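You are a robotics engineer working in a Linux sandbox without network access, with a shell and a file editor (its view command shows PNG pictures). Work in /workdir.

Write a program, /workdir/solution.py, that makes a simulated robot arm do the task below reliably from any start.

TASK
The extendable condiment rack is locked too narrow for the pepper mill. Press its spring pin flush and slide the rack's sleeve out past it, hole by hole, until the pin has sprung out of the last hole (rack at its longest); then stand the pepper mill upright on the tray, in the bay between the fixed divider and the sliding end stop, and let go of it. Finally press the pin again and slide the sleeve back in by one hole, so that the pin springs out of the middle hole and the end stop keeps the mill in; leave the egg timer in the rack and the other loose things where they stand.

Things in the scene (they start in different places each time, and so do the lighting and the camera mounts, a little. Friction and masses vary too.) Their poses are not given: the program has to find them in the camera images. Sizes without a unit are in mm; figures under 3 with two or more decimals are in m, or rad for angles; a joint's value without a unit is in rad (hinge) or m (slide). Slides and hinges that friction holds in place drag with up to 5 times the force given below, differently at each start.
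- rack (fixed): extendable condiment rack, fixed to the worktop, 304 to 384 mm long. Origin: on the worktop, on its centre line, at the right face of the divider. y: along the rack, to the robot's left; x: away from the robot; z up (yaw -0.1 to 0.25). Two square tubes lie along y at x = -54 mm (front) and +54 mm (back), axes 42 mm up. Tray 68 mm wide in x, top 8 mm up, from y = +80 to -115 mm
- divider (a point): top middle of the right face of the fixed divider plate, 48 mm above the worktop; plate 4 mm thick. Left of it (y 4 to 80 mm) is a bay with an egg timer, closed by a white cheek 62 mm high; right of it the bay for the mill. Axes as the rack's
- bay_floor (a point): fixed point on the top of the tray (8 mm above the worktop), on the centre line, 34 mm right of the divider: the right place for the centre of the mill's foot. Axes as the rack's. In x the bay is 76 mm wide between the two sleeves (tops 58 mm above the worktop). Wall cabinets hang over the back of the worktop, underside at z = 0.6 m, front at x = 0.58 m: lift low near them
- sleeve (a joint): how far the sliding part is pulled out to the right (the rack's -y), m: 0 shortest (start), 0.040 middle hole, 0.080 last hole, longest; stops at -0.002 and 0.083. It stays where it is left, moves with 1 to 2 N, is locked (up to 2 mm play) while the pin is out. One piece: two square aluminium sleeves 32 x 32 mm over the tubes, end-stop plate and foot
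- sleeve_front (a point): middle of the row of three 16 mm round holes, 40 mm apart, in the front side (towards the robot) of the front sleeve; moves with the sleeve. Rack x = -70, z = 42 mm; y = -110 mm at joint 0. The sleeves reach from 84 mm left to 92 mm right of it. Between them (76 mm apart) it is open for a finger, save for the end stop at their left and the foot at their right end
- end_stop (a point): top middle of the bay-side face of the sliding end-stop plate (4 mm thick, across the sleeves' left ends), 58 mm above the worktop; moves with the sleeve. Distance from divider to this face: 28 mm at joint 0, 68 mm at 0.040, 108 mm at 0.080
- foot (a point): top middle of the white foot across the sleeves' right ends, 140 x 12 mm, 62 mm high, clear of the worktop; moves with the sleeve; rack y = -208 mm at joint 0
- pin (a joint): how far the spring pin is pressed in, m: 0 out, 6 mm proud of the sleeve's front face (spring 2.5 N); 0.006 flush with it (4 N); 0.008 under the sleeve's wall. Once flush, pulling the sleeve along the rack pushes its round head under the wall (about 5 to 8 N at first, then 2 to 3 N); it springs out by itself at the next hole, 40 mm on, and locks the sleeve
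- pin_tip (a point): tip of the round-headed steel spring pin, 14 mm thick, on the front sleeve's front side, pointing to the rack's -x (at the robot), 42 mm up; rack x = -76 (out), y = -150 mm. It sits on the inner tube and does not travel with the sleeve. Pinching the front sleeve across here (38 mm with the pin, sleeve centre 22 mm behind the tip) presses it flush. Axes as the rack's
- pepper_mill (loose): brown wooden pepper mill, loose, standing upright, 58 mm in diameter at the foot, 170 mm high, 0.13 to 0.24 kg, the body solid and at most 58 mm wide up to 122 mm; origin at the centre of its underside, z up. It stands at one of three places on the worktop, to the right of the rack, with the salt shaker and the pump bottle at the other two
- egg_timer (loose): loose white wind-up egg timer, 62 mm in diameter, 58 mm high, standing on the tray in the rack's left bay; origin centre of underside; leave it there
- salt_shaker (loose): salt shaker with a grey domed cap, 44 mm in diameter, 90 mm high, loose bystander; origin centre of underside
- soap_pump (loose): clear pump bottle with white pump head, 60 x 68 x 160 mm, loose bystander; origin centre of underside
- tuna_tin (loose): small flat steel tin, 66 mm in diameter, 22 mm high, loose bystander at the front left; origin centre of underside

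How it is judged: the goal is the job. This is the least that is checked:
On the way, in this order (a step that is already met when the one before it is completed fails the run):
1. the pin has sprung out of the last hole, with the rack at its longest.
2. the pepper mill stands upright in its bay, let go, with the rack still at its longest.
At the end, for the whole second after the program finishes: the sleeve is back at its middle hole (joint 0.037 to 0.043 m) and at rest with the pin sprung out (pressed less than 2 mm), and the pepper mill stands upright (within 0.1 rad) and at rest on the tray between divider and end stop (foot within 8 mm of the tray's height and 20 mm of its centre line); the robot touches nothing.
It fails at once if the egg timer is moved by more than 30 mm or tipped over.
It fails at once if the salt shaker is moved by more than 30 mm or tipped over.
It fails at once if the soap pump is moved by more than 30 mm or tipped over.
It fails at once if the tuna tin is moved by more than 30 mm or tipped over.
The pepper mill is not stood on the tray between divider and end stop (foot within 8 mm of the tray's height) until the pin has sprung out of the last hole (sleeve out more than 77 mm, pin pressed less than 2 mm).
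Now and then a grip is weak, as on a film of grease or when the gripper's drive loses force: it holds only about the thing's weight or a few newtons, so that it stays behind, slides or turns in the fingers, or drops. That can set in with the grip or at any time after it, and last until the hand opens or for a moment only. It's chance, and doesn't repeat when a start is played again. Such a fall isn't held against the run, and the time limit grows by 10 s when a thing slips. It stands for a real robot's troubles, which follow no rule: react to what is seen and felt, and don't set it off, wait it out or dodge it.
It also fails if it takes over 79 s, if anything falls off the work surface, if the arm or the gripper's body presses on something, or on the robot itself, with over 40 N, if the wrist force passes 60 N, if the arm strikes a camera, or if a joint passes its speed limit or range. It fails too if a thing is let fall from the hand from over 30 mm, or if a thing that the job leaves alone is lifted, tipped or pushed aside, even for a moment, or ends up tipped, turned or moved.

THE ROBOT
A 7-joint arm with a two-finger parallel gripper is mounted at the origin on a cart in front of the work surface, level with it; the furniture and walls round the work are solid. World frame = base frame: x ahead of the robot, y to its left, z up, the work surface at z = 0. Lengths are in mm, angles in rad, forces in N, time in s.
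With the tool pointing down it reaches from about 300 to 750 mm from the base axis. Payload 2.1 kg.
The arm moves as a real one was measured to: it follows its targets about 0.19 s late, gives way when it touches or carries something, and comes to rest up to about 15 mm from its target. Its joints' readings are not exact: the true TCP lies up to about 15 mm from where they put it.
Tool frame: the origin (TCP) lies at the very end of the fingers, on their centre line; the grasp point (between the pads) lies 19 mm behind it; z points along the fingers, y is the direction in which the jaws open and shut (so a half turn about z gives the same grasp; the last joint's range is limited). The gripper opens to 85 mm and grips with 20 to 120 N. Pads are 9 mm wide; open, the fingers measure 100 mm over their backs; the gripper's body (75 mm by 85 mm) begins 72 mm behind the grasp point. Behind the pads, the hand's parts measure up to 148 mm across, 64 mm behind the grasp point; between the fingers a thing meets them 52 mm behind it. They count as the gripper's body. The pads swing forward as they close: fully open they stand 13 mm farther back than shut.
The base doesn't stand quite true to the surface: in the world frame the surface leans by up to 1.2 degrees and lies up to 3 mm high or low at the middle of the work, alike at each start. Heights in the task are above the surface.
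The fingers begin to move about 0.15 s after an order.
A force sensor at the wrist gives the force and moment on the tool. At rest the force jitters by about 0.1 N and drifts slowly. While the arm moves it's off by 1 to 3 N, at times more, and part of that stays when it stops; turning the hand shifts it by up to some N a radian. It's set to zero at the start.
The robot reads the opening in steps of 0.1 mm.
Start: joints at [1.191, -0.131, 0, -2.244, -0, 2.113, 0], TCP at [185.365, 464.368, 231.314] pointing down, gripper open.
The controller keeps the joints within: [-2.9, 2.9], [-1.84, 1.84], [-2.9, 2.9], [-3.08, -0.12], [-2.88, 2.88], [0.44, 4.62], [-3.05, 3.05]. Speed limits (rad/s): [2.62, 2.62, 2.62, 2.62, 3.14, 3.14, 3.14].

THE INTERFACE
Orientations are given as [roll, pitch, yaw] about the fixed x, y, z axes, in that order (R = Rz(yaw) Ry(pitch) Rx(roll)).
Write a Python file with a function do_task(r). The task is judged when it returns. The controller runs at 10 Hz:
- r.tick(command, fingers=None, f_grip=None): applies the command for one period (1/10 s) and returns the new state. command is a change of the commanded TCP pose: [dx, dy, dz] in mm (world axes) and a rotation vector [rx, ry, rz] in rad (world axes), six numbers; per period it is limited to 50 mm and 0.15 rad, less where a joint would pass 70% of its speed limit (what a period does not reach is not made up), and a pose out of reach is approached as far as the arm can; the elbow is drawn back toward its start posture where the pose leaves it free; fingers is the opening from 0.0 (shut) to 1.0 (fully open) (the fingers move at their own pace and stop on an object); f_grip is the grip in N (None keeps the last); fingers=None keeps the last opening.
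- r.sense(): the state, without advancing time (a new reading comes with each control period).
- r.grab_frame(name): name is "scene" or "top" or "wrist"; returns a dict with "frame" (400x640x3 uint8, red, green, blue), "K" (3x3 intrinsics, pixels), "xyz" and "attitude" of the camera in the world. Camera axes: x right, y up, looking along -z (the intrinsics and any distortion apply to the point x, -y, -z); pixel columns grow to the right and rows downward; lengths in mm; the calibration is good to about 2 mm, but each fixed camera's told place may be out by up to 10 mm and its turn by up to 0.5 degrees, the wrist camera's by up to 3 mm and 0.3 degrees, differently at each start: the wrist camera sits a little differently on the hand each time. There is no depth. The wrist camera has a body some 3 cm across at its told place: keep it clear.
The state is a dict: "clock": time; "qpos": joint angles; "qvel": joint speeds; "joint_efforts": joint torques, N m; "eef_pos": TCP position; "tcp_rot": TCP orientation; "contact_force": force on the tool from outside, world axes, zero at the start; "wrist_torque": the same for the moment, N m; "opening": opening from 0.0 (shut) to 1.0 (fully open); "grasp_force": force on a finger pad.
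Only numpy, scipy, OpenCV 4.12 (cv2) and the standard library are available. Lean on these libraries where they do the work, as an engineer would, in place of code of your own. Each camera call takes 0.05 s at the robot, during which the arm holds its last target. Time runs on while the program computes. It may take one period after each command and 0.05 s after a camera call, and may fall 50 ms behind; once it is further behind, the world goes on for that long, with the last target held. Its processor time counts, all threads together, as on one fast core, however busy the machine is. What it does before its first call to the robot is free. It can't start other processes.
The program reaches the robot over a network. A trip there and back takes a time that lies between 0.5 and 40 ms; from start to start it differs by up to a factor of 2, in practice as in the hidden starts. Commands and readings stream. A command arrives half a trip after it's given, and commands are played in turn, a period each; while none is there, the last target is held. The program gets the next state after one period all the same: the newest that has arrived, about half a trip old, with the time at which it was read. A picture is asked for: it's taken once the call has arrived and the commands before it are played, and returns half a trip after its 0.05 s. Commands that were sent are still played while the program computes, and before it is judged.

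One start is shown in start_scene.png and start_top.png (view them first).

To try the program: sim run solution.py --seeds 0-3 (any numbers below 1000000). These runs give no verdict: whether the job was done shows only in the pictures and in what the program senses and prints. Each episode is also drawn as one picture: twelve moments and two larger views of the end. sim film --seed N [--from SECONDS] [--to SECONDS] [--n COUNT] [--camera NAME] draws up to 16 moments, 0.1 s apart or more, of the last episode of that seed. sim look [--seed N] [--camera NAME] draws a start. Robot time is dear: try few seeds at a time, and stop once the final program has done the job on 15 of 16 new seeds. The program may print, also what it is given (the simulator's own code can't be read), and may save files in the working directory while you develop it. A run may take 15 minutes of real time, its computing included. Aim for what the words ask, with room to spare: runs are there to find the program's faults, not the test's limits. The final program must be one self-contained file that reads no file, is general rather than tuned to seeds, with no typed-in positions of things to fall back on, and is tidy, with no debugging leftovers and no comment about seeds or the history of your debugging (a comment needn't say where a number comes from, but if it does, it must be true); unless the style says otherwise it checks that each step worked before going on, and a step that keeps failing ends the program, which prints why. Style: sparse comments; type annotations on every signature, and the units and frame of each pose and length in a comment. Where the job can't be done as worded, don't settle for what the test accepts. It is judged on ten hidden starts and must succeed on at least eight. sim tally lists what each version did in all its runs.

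View /workdir/start_scene.png

View /workdir/start_top.png

```bash
cd /workdir; ls -la; sim --help; sim run --help; sim look --help; sim film --help; nproc; python3 -V
```

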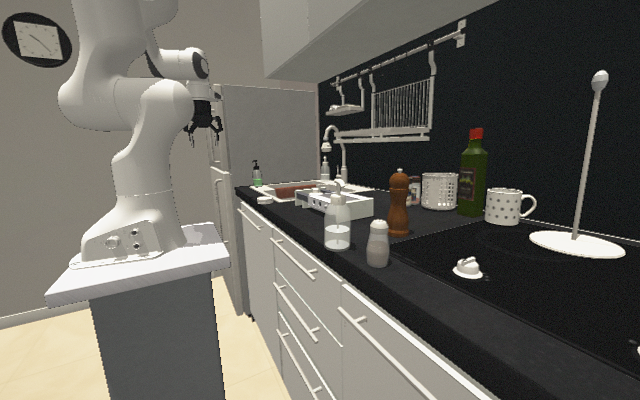

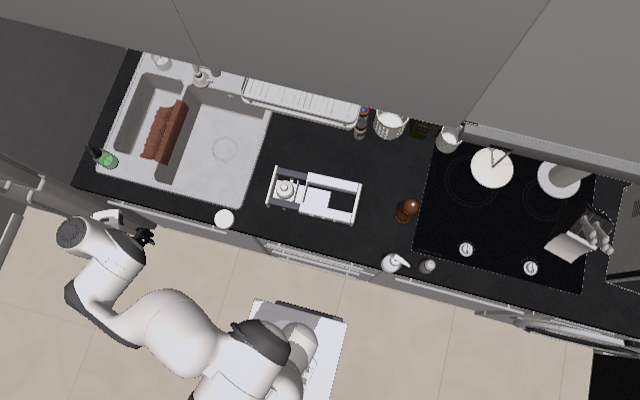

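```text
total 780
drwxr-xr-x  3 agent agent   4096 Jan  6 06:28 .
drwxr-xr-x 23 root  root    4096 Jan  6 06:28 ..
drwxr-xr-x  2 agent agent   4096 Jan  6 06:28 pics
-rw-r--r--  1 agent agent 443767 Jan  1  1970 start_scene.png
-rw-r--r--  1 agent agent 339204 Jan  1  1970 start_top.png
usage: sim [-h] {run,look,film,tally} ...

positional arguments:
  {run,look,film,tally}

options:
  -h, --help            show this help message and exit
usage: sim run [-h] [--seeds SEEDS] [--film] program

positional arguments:
  program

options:
  -h, --help     show this help message and exit
  --seeds SEEDS
  --film
usage: sim look [-h] [--seed SEED] [--camera CAMERA]

options:
  -h, --help       show this help message and exit
  --seed SEED
  --camera CAMERA
usage: sim film [-h] [--seed SEED] [--from START] [--to STOP] [--n N]
                [--camera CAMERA]

options:
  -h, --help       show this help message and exit
  --seed SEED
  --from START
  --to STOP
  --n N
  --camera CAMERA
4
Python 3.13.15
```

```bash
cd /workdir; mkdir -p d; cat > probe0.py <<'E'
import numpy as np, cv2, pickle, time, os
def do_task(r):
    s=r.sense(); print(s)
    out={}
    for n in ["scene","top","wrist"]:
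        f=r.grab_frame(n); out[n]=f
        print(n,{k:v for k,v in f.items() if k!='frame'})
    out['s']=s
    k=len([x for x in os.listdir('d') if x.startswith('p0_')])
    pickle.dump(out,open(f'd/p0_{os.getpid()}_{int(time.time()*1000)}.pkl','wb'))
E
time sim run probe0.py --seeds 0-3; ls d pics; sim tally
```

```text
seed 0: ran (1.45 s)
  peaks (forces smoothed over 0.04 s; joint_speed as a share of its limit): {'wrist_N': 0.04, 'joint_speed': 0.0}
  printed:
    {'clock': 0.0, 'qpos': array([ 1.19098159e+00, -1.28769256e-01, -2.40348865e-05, -2.24360364e+00,
           -7.04979615e-08,  2.11247127e+00,  3.47104155e-05]), 'qvel': array([-0.00241001, -0.00084662, -0.00145498,  0.00026646,  0.00121837,
            0.00388421,  0.00046968]), 'joint_efforts': array([  0.49302188, -26.75980743,   0.42545616,  23.31585877,
             0.69188601,   2.42927245,   0.0385686 ]), 'eef_pos': array([185.30884264, 464.17160753, 230.17727333]), 'tcp_rot': array([-3.14158971e+00,  2.36311259e-03,  1.19092308e+00]), 'contact_force': array([0., 0., 0.]), 'wrist_torque': array([-0.00310511, -0.0020085 , -0.00467058]), 'grasp_force': 0.0, 'opening': 1.0000819672131147}
    scene {'K': array([[265.40896432,   0.        , 323.79590655],
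           [  0.        , 265.40896432, 197.3609217 ],
           [  0.        ,   0.        ,   1.        ]]), 'xyz': array([  78.28262011, -740.85944961,  236.84917657]), 'attitude': array([ 1.37474484,  0.0151065 , -0.49266985])}
    top {'K': array([[441.05010308,   0.        , 325.63174147],
           [  0.        , 441.05010308, 204.90623644],
           [  0.        ,   0.        ,   1.        ]]), 'xyz': array([ 155.09745791,  -55.49695897, 1466.18830819]), 'attitude': array([ 0.24169842, -0.01410817, -1.29881473])}
    wrist {'K': array([[284.76527545,   0.        , 319.61880021],
           [  0.        , 284.76527545, 203.84994644],
           [  0.        ,   0.        ,   1.        ]]), 'xyz': array([150.66762522, 400.99519683, 401.60797203]), 'attitude': array([-2.55492774e-01,  7.52777213e-05,  2.76149942e+00])}
seed 1: ran (1.46 s)
  peaks (forces smoothed over 0.04 s; joint_speed as a share of its limit): {'wrist_N': 0.04, 'joint_speed': 0.0}
  printed:
    {'clock': 0.0, 'qpos': array([ 1.19100378e+00, -1.28748921e-01, -5.49785044e-05, -2.24362573e+00,
            6.19743667e-06,  2.11252996e+00, -9.14646770e-06]), 'qvel': array([-2.05852311e-03,  4.60248048e-05,  3.13082052e-03,  2.34582868e-03,
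            1.52008377e-03,  2.05973065e-03,  1.15830284e-03]), 'joint_efforts': array([  0.4937078 , -26.7547035 ,   0.42790981,  23.32193443,
             0.69643253,   2.43123272,   0.03848869]), 'eef_pos': array([185.31341199, 464.17625351, 230.16210581]), 'tcp_rot': array([-3.14158027e+00,  2.34684380e-03,  1.19095522e+00]), 'contact_force': array([0., 0., 0.]), 'wrist_torque': array([ 0.00460898, -0.01054512,  0.00311988]), 'grasp_force': 0.0, 'opening': 1.0000819672131147}
    scene {'K': array([[265.40896432,   0.        , 323.79590655],
           [  0.        , 265.40896432, 197.3609217 ],
           [  0.        ,   0.        ,   1.        ]]), 'xyz': array([  96.20210738, -721.3172357 ,  235.78237944]), 'attitude': array([ 1.36617822, -0.01605766, -0.50129657])}
    top {'K': array([[441.05010308,   0.        , 325.63174147],
           [  0.        , 441.05010308, 204.90623644],
           [  0.        ,   0.        ,   1.        ]]), 'xyz': array([ 150.04972315,  -64.7532776 , 1458.53750152]), 'attitude': array([ 0.2200797 , -0.00296139, -1.32548319])}
    wrist {'K': array([[284.76527545,   0.        , 319.61880021],
           [  0.        , 284.76527545, 203.84994644],
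           [  0.        ,   0.        ,   1.        ]]), 'xyz': array([150.6680594 , 400.99498201, 401.60604578]), 'attitude': array([-2.55492774e-01,  7.52777213e-05,  2.76149942e+00])}
seed 2: ran (1.46 s)
  peaks (forces smoothed over 0.04 s; joint_speed as a share of its limit): {'wrist_N': 0.04, 'joint_speed': 0.0}
  printed:
    {'clock': 0.0, 'qpos': array([ 1.19103364e+00, -1.28748162e-01, -4.07078590e-05, -2.24360571e+00,
           -1.79429497e-05,  2.11254776e+00,  5.64073608e-06]), 'qvel': array([ 0.00149195,  0.00100504,  0.0019761 , -0.00148584,  0.00122337,
            0.0008333 ,  0.00041531]), 'joint_efforts': array([  0.4929298 , -26.75938833,   0.42028158,  23.3158031 ,
             0.69328429,   2.42961885,   0.0330479 ]), 'eef_pos': array([185.30297934, 464.19525721, 230.1724594 ]), 'tcp_rot': array([3.14158251e+00, 2.30978527e-03, 1.19099689e+00]), 'contact_force': array([0., 0., 0.]), 'wrist_torque': array([ 0.00116075,  0.00605573, -0.00329818]), 'grasp_force': 0.0, 'opening': 1.0000819672131147}
    scene {'K': array([[265.40896432,   0.        , 323.79590655],
           [  0.        , 265.40896432, 197.3609217 ],
           [  0.        ,   0.        ,   1.        ]]), 'xyz': array([  72.26246685, -737.89139758,  241.35011104]), 'attitude': array([ 1.35980618, -0.0225332 , -0.49476615])}
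    top {'K': array([[441.05010308,   0.        , 325.63174147],
           [  0.        , 441.05010308, 204.90623644],
           [  0.        ,   0.        ,   1.        ]]), 'xyz': array([ 139.29256875,  -73.86164887, 1491.79839237]), 'attitude': array([ 0.24017277, -0.00492814, -1.31430554])}
    wrist {'K': array([[284.76527545,   0.        , 319.61880021],
           [  0.        , 284.76527545, 203.84994644],
           [  0.        ,   0.        ,   1.        ]]), 'xyz': array([150.66742186, 400.99301895, 401.60402712]), 'attitude': array([-2.55492774e-01,  7.52777213e-05,  2.76149942e+00])}
seed 3: ran (1.46 s)
  peaks (forces smoothed over 0.04 s; joint_speed as a share of its limit): {'wrist_N': 0.04, 'joint_speed': 0.0}
  printed:
    {'clock': 0.0, 'qpos': array([ 1.19101212e+00, -1.28752154e-01, -6.28694453e-05, -2.24360823e+00,
            3.60605941e-05,  2.11251827e+00,  1.26373524e-05]), 'qvel': array([ 2.37296616e-04,  1.47941888e-03,  6.13176784e-05, -9.26207911e-04,
            5.88625577e-05, -1.22723530e-03,  1.01858546e-04]), 'joint_efforts': array([  0.49811162, -26.75720877,   0.42294629,  23.31114192,
             0.69315159,   2.4325813 ,   0.0395539 ]), 'eef_pos': array([185.30883816, 464.18271856, 230.17072377]), 'tcp_rot': array([-3.14155376e+00,  2.33780783e-03,  1.19091856e+00]), 'contact_force': array([0., 0., 0.]), 'wrist_torque': array([-0.00306747, -0.00426434, -0.00652092]), 'grasp_force': 0.0, 'opening': 1.0000819672131147}
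    scene {'K': array([[265.40896432,   0.        , 323.79590655],
           [  0.        , 265.40896432, 197.3609217 ],
           [  0.        ,   0.        ,   1.        ]]), 'xyz': array([  83.04333849, -725.26664373,  245.95313505]), 'attitude': array([ 1.36586997, -0.04602409, -0.46991549])}
    top {'K': array([[441.05010308,   0.        , 325.63174147],
           [  0.        , 441.05010308, 204.90623644],
           [  0.        ,   0.        ,   1.        ]]), 'xyz': array([ 154.17084395,  -74.09614238, 1486.11207281]), 'attitude': array([ 0.22591442, -0.01620543, -1.26161765])}
    wrist {'K': array([[284.76527545,   0.        , 319.61880021],
           [  0.        , 284.76527545, 203.84994644],
           [  0.        ,   0.        ,   1.        ]]), 'xyz': array([150.66743589, 400.99433303, 401.60675826]), 'attitude': array([-2.55492774e-01,  7.52777213e-05,  2.76149942e+00])}
4 run
d:
p0_882_1799216958308.pkl
p0_883_1799216958110.pkl
p0_886_1799216960547.pkl
p0_887_1799216957330.pkl

pics:
version 1, probe0.py: 4 runs, on seeds 0-3; peak wrist force 0 N, highest fall 0 mm, largest shift of a thing to be left alone 0 mm
The program as it stands hasn't run.

real	0m47.628s
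user	0m0.023s
sys	0m0.019s
```

```bash
cd /workdir; cat > v0.py <<'E'
import pickle,glob,cv2,numpy as np
fs=sorted(glob.glob('d/p0_*'))
D=[pickle.load(open(f,'rb')) for f in fs]
ims=[cv2.resize(d['top']['frame'][90:310,200:480],None,fx=3,fy=3,interpolation=cv2.INTER_CUBIC) for d in D]
cv2.imwrite('a.png',np.vstack([np.hstack(ims[:2]),np.hstack(ims[2:])])[...,::-1])
ims=[cv2.resize(d['scene']['frame'][120:300,230:470],None,fx=3,fy=3,interpolation=cv2.INTER_CUBIC) for d in D]
cv2.imwrite('b.png',np.vstack([np.hstack(ims[:2]),np.hstack(ims[2:])])[...,::-1])
cv2.imwrite('c.png',D[0]['wrist']['frame'][...,::-1])
print(D[0]['wrist'].keys())
E
python3 v0.py; ls pics; python3 -c "import matplotlib, mujoco"
```

View /workdir/a.png

View /workdir/b.png

View /workdir/c.png

```text
dict_keys(['frame', 'K', 'xyz', 'attitude'])
Traceback (most recent call last):
  File "<string>", line 1, in <module>
    import matplotlib, mujoco
ModuleNotFoundError: No module named 'matplotlib'
```

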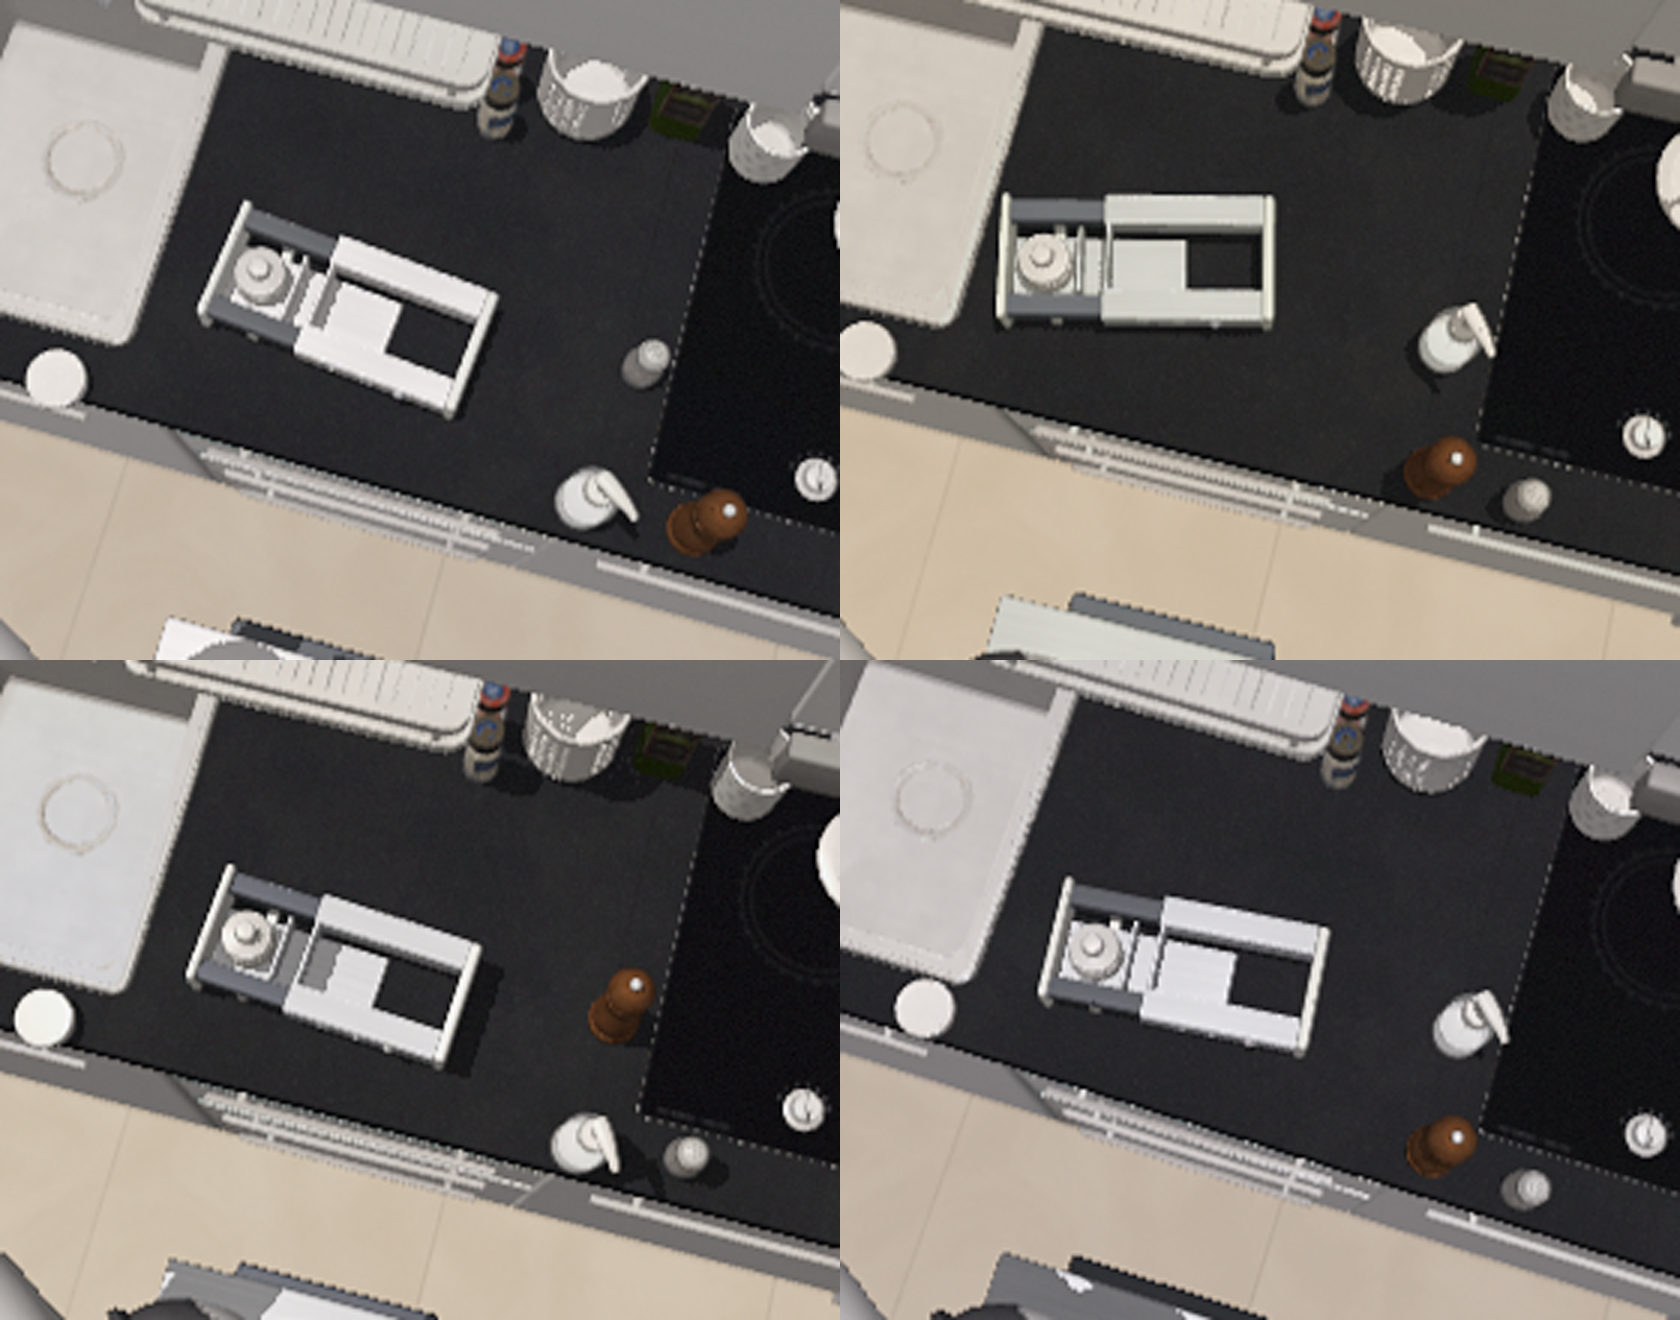

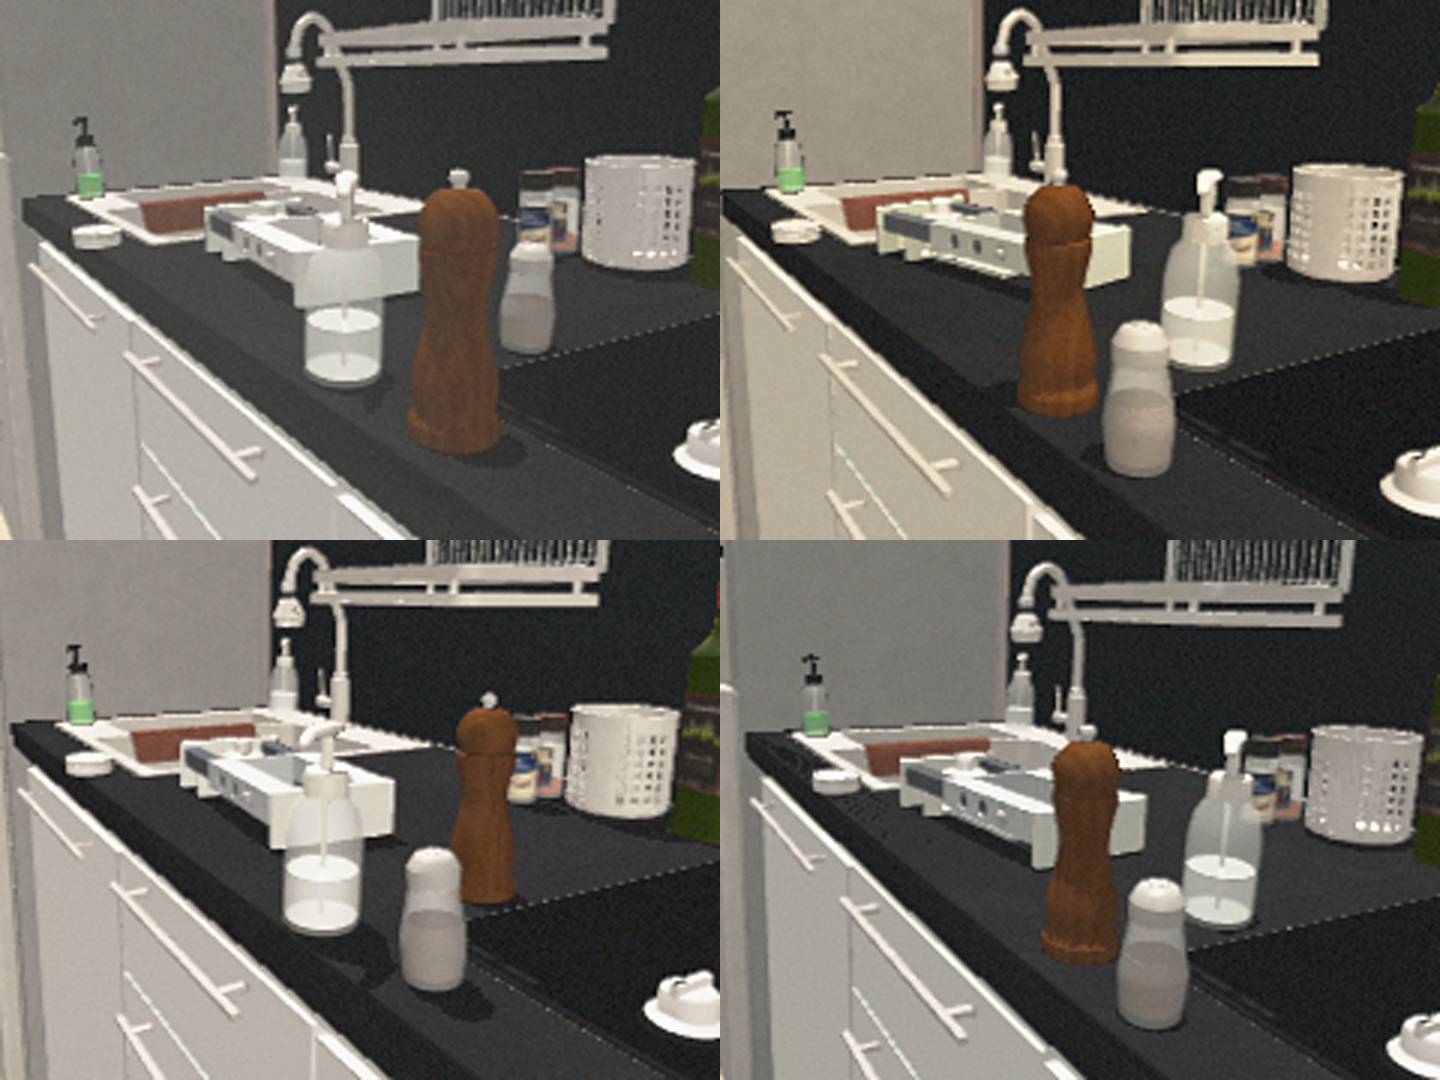

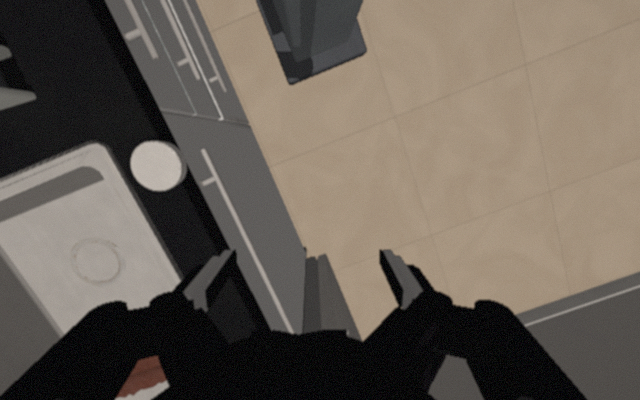

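```bash
cd /workdir; cat > lib0.py <<'E'
import numpy as np, cv2
from scipy.spatial.transform import Rotation as Rot
def cam(f):
    R=Rot.from_euler('xyz',f['attitude']).as_matrix()@np.diag([1,-1,-1.])
    return f['K'],R,np.array(f['xyz'])
def proj(f,P):
    K,R,t=cam(f); c=(np.asarray(P,float)-t)@R
    return (c@K.T)[...,:2]/c[...,2:]
def back(f,uv,z):
    K,R,t=cam(f); d=R@np.linalg.solve(K,[uv[0],uv[1],1.]); return t+d*(z-t[2])/d[2]
def ortho(f,z,x0,x1,y0,y1,s):
    X,Y=np.meshgrid(np.arange(x0,x1,s),np.arange(y0,y1,s),indexing='ij')
    uv=proj(f,np.stack([X,Y,X*0+z],-1)).astype(np.float32)
    return cv2.remap(f['frame'],uv[...,0],uv[...,1],cv2.INTER_LINEAR)
def coarse(f):
    s=3.;x0,y0=200,-500
    g=ortho(f,55,x0,800,y0,500,s).mean(2).astype(np.float32)
    best=(-1,)
    X,Y=np.meshgrid(np.arange(-130,130,s),np.arange(-260,140,s),indexing='ij')
    for a in np.arange(-.16,.32,.02):
        x=np.cos(a)*X+np.sin(a)*Y;y=-np.sin(a)*X+np.cos(a)*Y
        T=np.zeros_like(X)
        T[(abs(x)<68)&(abs(x)>40)&(y<80)&(y>-26)]=.35
        T[(abs(x)<34)&(y<80)&(y>-115)]=.8
        T[(abs(x)<70)&(abs(x)>38)&(y<-26)&(y>-202)]=1
        T[(abs(x)<70)&(((y<-202)&(y>-214))|((y>80)&(y<90)))]=1
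        m=cv2.matchTemplate(g,T.astype(np.float32),cv2.TM_CCOEFF_NORMED)
        _,v,_,l=cv2.minMaxLoc(m)
        if v>best[0]: best=(v,x0+l[1]*s+130,y0+l[0]*s+260,a)
    return best
def mill(f):
    h=cv2.cvtColor(f['frame'],cv2.COLOR_RGB2HSV)
    m=((h[...,0]>6)&(h[...,0]<20)&(h[...,1]>140)&(h[...,2]>35)).astype(np.uint8)
    n,l,st,c=cv2.connectedComponentsWithStats(m)
    o=[(st[i,4],back(f,c[i],95)) for i in range(1,n) if st[i,4]>60]
    return [x for x in o if x[1][1]<0 and x[1][0]<650]
E
python3 -c "
from lib0 import *
import glob,pickle,time
for f in sorted(glob.glob('d/p0*')):
    d=pickle.load(open(f,'rb'));t=time.time();print(coarse(d['top']),time.time()-t,mill(d['top']))
s=d['s'];R=Rot.from_euler('xyz',s['tcp_rot']).as_matrix();K,Rc,t=cam(d['wrist']);print(R.T@(t-s['eef_pos']),R.T@Rc)
"
```

```text
(0.8815984129905701, 537.0, 126.0, np.float64(-0.10000000000000003)) 0.13504576683044434 [(np.int32(364), array([ 395.90220952, -359.89714255,   95.        ]))]
(0.7632295489311218, 513.0, 177.0, np.float64(0.2599999999999998)) 0.10895419120788574 [(np.int32(322), array([ 376.63417114, -247.83754156,   95.        ]))]
(0.8742568492889404, 522.0, 132.0, np.float64(-0.06000000000000005)) 0.060494184494018555 [(np.int32(342), array([ 537.88067089, -248.991789  ,   95.        ]))]
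(0.8910902738571167, 501.0, 117.0, np.float64(0.11999999999999986)) 0.059906721115112305 [(np.int32(297), array([ 392.89307836, -267.5070199 ,   95.        ]))]
[ -71.92954497   -8.74778467 -171.26800507] [[ 2.15640351e-04  9.66945400e-01  2.54983423e-01]
 [-9.99999970e-01  1.79528340e-04  1.64897941e-04]
 [ 1.13670555e-04 -2.54983451e-01  9.66945410e-01]]
```

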